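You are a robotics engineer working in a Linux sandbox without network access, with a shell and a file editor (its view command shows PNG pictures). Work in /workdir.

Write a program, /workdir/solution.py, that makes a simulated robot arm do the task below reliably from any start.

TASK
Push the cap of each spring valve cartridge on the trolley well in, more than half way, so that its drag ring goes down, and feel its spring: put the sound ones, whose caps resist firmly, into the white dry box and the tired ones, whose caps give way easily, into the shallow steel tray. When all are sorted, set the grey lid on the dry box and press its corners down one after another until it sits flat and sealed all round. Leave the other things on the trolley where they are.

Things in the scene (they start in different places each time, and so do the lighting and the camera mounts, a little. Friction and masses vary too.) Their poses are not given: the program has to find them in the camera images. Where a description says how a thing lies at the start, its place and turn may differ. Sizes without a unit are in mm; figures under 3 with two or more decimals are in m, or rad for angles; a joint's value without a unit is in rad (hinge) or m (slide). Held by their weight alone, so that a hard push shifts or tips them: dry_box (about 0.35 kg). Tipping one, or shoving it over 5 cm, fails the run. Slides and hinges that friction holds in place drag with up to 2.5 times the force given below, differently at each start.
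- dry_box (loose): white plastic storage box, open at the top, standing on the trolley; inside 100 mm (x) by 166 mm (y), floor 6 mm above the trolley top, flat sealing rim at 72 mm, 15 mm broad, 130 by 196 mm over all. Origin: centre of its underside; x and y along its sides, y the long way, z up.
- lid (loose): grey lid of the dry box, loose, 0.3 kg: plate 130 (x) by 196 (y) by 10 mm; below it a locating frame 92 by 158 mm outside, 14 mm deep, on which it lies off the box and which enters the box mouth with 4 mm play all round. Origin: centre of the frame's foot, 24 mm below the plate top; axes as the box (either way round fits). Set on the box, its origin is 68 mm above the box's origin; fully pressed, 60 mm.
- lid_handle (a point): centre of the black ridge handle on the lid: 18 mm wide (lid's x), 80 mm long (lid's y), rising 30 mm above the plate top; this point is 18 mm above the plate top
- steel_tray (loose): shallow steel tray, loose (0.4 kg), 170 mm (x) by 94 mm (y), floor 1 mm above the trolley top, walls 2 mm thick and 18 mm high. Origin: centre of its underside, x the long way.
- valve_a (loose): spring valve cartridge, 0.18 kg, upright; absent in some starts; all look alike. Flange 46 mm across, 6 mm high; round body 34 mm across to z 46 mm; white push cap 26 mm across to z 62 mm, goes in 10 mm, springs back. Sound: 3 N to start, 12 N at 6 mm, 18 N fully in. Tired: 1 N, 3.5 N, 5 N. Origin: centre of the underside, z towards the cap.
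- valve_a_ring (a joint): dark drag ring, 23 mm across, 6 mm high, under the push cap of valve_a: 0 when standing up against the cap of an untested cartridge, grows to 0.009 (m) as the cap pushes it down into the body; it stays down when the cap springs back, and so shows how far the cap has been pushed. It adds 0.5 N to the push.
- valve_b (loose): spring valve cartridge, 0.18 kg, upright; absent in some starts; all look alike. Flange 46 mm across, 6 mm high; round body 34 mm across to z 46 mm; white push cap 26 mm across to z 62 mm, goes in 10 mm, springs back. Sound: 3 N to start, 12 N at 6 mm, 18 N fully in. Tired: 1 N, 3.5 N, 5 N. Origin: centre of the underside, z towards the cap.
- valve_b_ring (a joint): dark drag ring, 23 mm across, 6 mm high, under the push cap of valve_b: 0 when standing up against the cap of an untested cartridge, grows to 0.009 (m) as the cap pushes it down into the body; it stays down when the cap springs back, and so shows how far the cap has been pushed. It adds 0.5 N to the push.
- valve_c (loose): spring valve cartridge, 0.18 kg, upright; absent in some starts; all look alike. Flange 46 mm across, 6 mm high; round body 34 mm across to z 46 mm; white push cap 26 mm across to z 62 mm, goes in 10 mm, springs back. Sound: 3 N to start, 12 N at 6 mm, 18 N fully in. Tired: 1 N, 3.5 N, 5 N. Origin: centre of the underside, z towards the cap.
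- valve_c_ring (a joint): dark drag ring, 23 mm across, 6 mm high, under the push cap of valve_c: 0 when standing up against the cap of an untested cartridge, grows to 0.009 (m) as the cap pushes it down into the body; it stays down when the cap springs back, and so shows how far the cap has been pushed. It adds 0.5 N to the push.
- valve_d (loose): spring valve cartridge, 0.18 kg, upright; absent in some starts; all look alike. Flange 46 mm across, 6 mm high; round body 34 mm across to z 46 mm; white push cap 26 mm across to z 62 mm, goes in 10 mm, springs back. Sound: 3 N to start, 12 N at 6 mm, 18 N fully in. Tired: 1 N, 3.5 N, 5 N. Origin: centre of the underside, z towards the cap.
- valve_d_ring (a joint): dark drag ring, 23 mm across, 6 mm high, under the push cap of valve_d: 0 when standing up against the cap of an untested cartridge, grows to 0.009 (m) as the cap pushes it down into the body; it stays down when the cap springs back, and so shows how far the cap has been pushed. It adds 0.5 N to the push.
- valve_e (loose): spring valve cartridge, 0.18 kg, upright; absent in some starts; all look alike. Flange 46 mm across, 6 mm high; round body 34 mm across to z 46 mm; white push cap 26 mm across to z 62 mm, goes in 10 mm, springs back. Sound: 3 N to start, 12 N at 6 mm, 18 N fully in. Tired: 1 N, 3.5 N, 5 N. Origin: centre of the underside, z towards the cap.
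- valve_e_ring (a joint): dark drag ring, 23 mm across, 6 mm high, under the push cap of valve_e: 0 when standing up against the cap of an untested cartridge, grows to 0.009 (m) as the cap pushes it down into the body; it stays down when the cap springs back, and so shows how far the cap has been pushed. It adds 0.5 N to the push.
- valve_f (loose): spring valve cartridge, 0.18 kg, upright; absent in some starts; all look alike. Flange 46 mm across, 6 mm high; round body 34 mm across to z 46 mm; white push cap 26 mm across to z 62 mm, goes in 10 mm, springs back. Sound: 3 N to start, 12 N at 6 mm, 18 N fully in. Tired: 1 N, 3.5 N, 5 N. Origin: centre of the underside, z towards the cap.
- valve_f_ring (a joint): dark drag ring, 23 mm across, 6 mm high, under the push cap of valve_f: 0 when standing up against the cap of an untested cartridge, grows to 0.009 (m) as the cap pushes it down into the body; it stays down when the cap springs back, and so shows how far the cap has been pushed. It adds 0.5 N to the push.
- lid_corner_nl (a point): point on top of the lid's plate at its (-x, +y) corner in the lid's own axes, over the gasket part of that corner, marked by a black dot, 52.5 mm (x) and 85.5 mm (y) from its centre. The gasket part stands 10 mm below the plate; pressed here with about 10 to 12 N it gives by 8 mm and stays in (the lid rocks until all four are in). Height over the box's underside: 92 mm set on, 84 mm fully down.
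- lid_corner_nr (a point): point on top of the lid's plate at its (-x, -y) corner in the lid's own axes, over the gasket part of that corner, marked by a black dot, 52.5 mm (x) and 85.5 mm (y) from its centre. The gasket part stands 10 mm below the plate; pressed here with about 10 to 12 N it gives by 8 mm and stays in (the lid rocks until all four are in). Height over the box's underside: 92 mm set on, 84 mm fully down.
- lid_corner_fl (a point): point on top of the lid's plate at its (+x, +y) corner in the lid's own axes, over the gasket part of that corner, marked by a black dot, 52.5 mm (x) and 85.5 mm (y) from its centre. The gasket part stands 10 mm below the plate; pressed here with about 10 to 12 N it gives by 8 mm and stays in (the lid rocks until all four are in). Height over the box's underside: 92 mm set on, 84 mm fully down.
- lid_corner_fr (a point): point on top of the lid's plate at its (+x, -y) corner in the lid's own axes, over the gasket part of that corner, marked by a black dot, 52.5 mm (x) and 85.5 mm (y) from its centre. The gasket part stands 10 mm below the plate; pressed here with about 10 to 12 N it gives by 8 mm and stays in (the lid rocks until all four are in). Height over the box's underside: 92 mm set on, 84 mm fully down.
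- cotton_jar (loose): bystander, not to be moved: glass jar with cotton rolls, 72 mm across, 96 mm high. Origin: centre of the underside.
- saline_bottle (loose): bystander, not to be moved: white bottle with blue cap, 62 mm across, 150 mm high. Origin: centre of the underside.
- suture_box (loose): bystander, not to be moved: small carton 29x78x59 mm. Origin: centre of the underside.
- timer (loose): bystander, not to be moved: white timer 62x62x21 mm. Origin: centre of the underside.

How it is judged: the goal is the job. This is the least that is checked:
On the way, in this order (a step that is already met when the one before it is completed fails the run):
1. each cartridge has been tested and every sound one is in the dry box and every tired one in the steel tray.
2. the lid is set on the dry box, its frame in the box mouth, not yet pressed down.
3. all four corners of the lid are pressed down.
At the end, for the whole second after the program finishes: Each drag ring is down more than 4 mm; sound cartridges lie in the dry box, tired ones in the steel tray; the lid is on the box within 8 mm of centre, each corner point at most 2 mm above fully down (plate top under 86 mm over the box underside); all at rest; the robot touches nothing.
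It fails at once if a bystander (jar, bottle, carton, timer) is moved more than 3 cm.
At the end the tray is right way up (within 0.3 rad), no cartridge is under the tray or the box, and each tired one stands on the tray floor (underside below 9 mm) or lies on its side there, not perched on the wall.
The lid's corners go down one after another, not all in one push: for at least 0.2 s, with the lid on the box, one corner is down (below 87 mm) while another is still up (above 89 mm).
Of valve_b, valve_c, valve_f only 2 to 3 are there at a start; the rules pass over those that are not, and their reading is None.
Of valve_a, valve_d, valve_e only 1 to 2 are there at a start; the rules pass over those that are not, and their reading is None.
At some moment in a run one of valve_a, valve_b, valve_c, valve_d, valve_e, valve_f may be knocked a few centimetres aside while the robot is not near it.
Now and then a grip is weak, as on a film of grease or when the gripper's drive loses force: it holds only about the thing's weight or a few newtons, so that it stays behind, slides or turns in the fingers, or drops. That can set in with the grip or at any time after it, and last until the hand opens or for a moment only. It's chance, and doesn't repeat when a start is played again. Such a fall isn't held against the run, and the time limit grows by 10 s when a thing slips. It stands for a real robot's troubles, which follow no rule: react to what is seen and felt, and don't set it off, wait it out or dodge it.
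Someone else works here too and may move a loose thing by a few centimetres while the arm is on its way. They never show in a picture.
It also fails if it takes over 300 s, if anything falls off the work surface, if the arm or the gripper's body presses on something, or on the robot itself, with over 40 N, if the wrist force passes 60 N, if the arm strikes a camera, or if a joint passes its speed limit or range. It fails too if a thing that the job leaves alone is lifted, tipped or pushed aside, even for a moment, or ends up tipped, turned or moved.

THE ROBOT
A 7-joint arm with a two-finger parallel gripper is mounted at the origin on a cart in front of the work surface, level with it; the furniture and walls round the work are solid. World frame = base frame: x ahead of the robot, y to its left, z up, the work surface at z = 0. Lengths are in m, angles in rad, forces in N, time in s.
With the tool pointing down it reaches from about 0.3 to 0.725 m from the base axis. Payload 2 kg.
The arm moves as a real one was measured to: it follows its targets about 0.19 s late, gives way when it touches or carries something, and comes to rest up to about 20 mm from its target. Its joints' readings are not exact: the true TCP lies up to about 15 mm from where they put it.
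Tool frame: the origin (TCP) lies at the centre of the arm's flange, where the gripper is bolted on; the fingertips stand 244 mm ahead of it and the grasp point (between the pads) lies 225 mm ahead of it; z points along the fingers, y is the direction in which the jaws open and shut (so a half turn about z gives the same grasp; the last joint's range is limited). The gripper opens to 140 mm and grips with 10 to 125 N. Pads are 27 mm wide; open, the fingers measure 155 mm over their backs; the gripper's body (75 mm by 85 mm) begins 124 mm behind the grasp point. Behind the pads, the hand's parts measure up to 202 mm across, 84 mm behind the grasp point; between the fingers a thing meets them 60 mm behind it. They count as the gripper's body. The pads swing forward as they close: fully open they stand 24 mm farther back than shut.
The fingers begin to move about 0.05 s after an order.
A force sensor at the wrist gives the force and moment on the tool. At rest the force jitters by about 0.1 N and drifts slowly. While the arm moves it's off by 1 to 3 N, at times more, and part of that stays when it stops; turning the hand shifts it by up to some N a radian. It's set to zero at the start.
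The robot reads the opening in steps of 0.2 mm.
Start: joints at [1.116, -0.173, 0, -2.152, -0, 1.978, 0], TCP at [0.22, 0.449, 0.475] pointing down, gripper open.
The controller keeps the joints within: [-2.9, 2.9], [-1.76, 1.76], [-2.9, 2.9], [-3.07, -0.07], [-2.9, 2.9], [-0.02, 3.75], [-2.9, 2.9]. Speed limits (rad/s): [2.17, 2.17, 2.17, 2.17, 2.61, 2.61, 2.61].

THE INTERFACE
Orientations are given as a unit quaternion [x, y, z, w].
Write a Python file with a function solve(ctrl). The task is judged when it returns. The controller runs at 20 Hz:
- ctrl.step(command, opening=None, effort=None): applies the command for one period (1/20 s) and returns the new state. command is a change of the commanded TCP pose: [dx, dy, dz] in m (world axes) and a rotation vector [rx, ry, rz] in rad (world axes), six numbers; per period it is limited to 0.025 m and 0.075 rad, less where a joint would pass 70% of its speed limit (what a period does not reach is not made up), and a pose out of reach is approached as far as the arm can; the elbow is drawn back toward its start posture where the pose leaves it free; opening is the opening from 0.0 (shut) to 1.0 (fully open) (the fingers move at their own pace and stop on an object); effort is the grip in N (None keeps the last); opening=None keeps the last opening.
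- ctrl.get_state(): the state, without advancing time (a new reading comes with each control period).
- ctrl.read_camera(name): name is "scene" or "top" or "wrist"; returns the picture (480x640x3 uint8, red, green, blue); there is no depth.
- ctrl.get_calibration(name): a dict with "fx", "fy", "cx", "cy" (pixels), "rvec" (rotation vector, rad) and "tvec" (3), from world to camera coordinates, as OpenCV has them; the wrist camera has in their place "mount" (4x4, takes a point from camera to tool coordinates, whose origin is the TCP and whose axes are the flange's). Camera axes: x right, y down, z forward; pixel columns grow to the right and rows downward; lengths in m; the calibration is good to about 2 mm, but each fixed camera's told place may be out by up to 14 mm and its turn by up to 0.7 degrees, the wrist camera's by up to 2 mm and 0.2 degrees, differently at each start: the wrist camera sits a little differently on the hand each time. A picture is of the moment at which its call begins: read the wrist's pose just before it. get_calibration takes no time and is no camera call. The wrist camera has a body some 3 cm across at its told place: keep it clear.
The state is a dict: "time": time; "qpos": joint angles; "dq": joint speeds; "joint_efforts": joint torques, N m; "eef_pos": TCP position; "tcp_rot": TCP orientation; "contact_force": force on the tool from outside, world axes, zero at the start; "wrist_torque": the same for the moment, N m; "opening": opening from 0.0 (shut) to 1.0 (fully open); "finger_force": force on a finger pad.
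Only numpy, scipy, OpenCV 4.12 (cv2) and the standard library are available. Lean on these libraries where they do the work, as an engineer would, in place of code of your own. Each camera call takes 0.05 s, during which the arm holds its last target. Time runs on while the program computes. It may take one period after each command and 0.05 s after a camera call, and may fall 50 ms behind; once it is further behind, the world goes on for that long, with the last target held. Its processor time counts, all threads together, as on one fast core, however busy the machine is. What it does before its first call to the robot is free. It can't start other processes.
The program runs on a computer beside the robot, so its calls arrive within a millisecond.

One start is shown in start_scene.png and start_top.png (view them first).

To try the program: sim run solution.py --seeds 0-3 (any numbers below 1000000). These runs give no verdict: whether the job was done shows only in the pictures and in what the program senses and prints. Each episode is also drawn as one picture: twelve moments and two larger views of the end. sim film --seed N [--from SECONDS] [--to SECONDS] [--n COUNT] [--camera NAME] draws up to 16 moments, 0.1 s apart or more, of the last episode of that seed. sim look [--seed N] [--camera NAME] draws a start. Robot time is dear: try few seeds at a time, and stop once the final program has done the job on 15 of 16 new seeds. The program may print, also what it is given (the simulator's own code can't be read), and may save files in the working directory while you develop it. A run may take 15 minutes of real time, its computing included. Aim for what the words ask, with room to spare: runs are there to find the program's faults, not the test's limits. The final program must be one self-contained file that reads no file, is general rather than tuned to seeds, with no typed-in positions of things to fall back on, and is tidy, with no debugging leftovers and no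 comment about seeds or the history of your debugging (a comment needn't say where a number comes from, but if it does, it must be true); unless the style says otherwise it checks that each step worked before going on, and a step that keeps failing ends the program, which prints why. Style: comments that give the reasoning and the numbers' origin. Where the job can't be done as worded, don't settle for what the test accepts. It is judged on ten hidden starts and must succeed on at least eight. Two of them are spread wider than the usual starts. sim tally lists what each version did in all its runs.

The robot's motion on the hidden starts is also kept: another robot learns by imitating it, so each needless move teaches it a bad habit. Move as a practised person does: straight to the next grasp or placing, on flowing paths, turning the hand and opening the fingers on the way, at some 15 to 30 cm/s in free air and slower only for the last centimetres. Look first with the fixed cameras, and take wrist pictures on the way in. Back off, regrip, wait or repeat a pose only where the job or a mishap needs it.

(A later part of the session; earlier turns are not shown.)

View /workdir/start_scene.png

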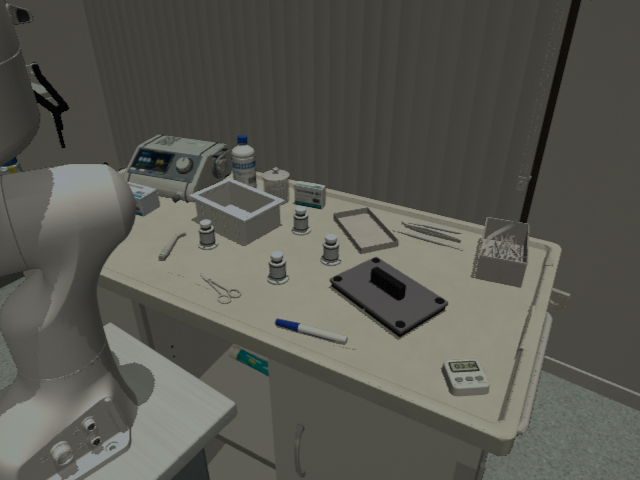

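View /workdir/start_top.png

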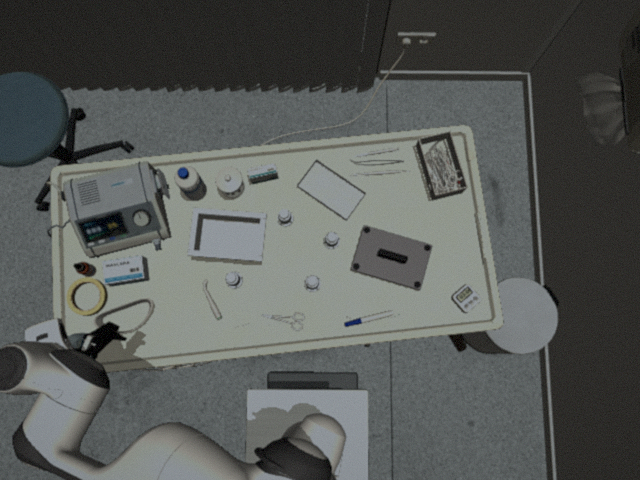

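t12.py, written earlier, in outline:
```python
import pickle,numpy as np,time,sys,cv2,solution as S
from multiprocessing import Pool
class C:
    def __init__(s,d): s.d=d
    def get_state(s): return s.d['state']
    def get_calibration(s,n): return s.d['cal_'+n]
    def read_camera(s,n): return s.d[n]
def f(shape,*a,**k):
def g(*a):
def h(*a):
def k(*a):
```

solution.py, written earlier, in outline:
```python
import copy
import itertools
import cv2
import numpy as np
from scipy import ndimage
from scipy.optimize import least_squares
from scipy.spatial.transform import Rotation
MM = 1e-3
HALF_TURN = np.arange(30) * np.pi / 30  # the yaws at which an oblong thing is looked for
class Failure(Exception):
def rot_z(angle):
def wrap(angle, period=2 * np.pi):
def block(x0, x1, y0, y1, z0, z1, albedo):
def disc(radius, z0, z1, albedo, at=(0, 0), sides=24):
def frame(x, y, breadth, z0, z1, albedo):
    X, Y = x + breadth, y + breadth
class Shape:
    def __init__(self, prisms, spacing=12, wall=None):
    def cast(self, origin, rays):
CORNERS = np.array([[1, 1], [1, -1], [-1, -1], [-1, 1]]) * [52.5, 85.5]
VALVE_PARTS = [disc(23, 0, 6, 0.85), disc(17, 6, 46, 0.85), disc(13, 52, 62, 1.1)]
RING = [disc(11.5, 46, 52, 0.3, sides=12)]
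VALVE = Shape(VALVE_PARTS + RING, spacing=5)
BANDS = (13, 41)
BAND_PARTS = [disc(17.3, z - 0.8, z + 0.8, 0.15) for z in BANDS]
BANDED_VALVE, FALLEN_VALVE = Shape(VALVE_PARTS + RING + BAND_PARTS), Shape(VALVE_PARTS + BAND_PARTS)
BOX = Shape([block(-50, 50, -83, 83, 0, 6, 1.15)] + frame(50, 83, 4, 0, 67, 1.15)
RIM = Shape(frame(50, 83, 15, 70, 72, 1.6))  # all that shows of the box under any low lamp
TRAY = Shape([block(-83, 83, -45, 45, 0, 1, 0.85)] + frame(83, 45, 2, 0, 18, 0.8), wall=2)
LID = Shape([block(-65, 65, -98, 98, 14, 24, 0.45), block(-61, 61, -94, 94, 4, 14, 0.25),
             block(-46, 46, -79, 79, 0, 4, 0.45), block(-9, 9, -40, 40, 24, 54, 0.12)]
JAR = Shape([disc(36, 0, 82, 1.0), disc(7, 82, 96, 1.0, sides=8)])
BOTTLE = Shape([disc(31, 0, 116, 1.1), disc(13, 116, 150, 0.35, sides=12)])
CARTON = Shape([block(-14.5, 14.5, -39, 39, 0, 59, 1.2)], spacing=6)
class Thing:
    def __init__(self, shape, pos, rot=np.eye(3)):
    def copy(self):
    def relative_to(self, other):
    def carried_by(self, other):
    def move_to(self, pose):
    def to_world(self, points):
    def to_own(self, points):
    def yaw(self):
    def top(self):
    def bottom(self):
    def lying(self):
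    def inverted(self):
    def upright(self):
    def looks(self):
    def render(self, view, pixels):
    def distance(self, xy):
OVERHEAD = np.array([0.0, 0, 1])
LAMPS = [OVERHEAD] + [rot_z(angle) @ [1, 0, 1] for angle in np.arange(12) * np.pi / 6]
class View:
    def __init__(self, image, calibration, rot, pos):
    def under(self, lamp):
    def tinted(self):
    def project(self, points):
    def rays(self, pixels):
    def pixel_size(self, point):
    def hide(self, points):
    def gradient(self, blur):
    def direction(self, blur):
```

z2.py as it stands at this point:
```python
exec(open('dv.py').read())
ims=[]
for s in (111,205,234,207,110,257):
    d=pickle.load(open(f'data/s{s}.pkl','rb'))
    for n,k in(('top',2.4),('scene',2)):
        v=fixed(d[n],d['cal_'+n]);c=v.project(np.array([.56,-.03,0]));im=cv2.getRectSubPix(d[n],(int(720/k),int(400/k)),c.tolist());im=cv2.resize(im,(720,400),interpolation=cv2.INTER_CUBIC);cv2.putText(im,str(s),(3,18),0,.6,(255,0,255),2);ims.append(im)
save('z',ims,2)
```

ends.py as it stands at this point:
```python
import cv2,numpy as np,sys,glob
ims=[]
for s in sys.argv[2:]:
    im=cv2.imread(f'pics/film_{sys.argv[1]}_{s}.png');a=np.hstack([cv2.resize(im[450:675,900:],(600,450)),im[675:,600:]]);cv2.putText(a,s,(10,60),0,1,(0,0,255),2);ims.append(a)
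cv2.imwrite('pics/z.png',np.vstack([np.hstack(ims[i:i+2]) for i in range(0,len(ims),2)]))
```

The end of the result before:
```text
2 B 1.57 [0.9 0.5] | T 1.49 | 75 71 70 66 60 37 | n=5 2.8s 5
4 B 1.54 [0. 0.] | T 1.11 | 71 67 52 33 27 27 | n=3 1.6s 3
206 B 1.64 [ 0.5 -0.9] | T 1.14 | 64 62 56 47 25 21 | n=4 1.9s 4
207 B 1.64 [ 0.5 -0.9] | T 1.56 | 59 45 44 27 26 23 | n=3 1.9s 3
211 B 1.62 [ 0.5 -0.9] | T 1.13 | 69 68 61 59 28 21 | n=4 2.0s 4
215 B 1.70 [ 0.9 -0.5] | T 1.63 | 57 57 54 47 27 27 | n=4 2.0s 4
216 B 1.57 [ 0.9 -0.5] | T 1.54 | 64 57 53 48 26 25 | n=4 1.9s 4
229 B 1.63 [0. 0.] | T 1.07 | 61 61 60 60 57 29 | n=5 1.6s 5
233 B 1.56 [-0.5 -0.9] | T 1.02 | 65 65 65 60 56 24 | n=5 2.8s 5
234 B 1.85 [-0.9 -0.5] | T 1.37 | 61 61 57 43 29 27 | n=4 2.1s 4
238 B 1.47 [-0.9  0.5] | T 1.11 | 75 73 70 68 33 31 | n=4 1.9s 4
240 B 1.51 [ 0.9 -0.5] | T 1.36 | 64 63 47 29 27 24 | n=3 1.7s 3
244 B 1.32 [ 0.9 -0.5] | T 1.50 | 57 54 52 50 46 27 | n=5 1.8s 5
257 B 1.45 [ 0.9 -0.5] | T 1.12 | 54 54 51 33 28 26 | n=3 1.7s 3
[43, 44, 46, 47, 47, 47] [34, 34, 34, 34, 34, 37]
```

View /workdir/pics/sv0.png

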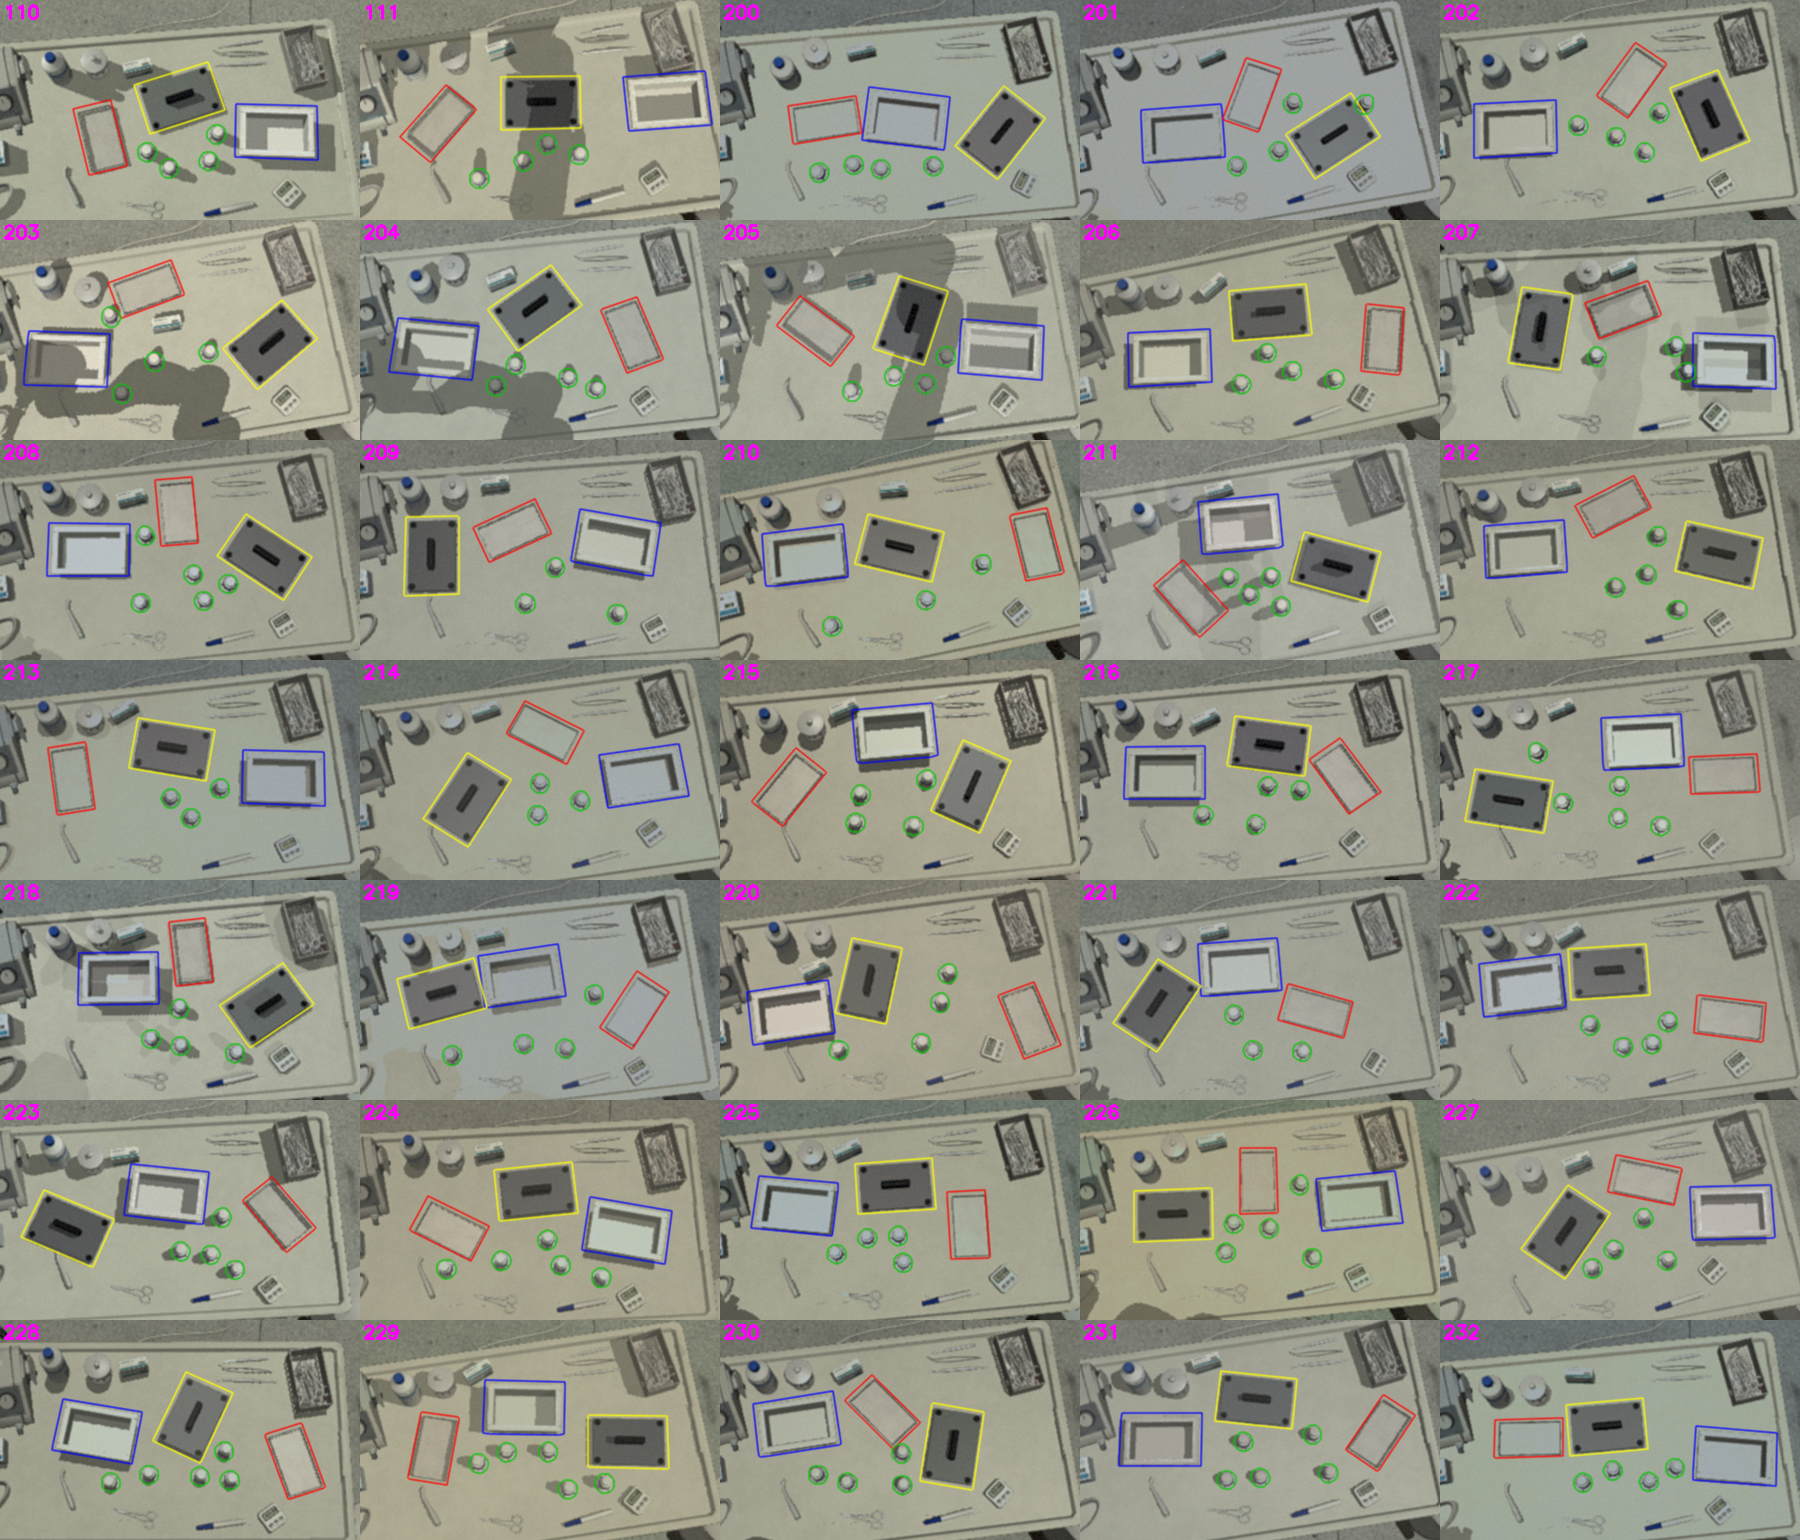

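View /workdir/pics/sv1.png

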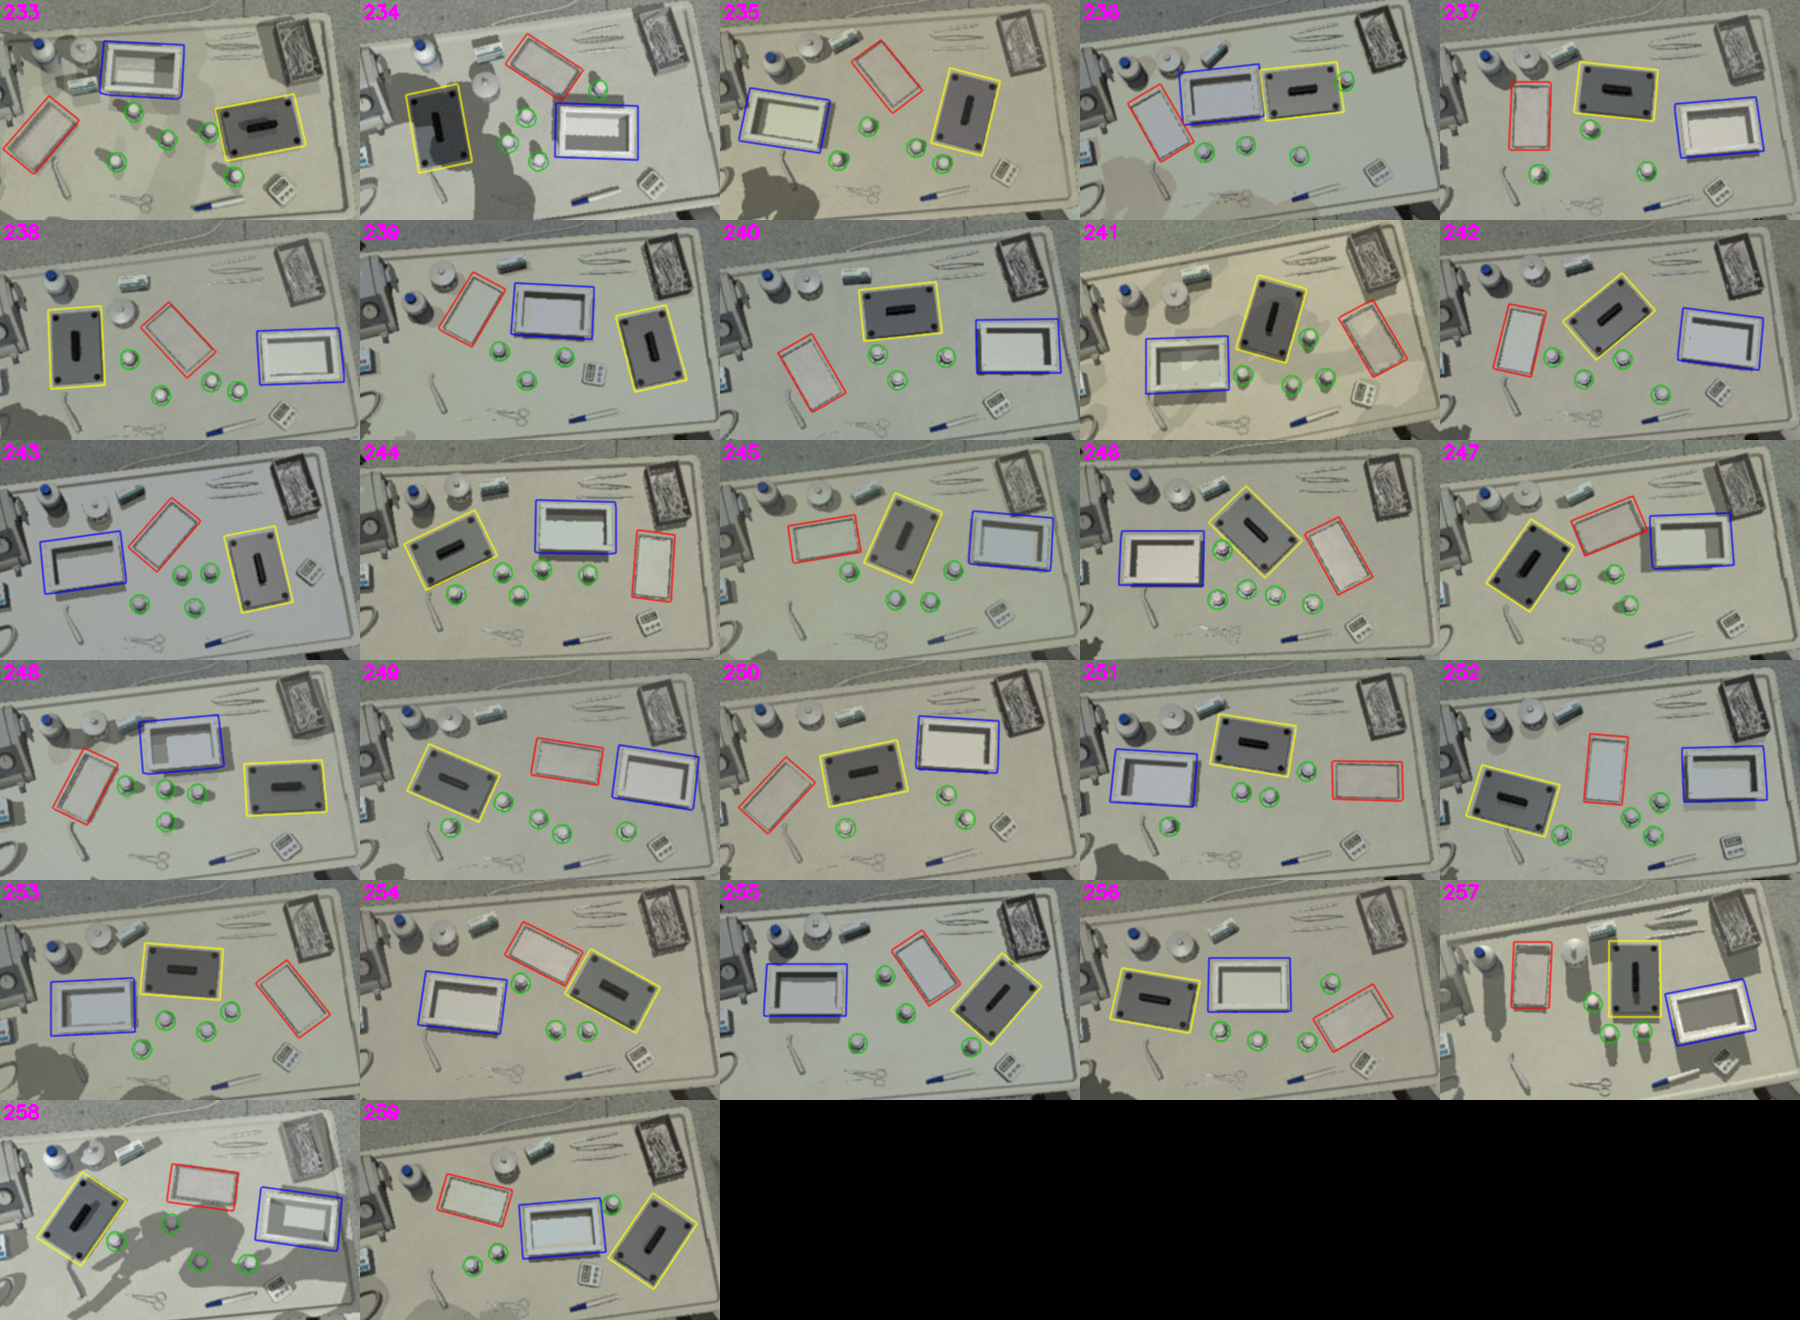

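```bash
cd /workdir; export OMP_NUM_THREADS=1 OPENBLAS_NUM_THREADS=1; cat > t17.py <<'E'
import pickle,numpy as np,cv2,sys,solution as S
from solution import *
from multiprocessing import Pool
from t12 import C,SE
def one(s):
    d=pickle.load(open(f'data/s{s}.pkl','rb'));j=Job(C(d))
    v=j.picture('top');im=d['top'].copy();im=np.clip(im*(150/im[200:330,200:500].mean()),0,255).astype('u1')
    for t in j.bystanders:
        cv2.polylines(im,[cv2.convexHull(v.project(t.to_world(t.shape.corners*[1.2,1.2,1])).astype(np.int32))],True,{JAR:(255,0,0),BOTTLE:(0,0,255),CARTON:(0,255,0)}[t.shape],1,16)
    c=v.project(np.array([.63,.05,0])).astype(int);im=cv2.getRectSubPix(im,(280,150),c.tolist());cv2.putText(im,str(s),(3,140),0,.6,(255,0,255),2)
    return im
p=Pool(4).map(one,SE[2:]);p+=[p[0]*0]*(-len(p)%7)
cv2.imwrite('pics/z.png',np.vstack([np.hstack(p[i:i+7]) for i in range(0,len(p),7)])[...,::-1])
E
python3 t17.py
```

View /workdir/pics/z.png

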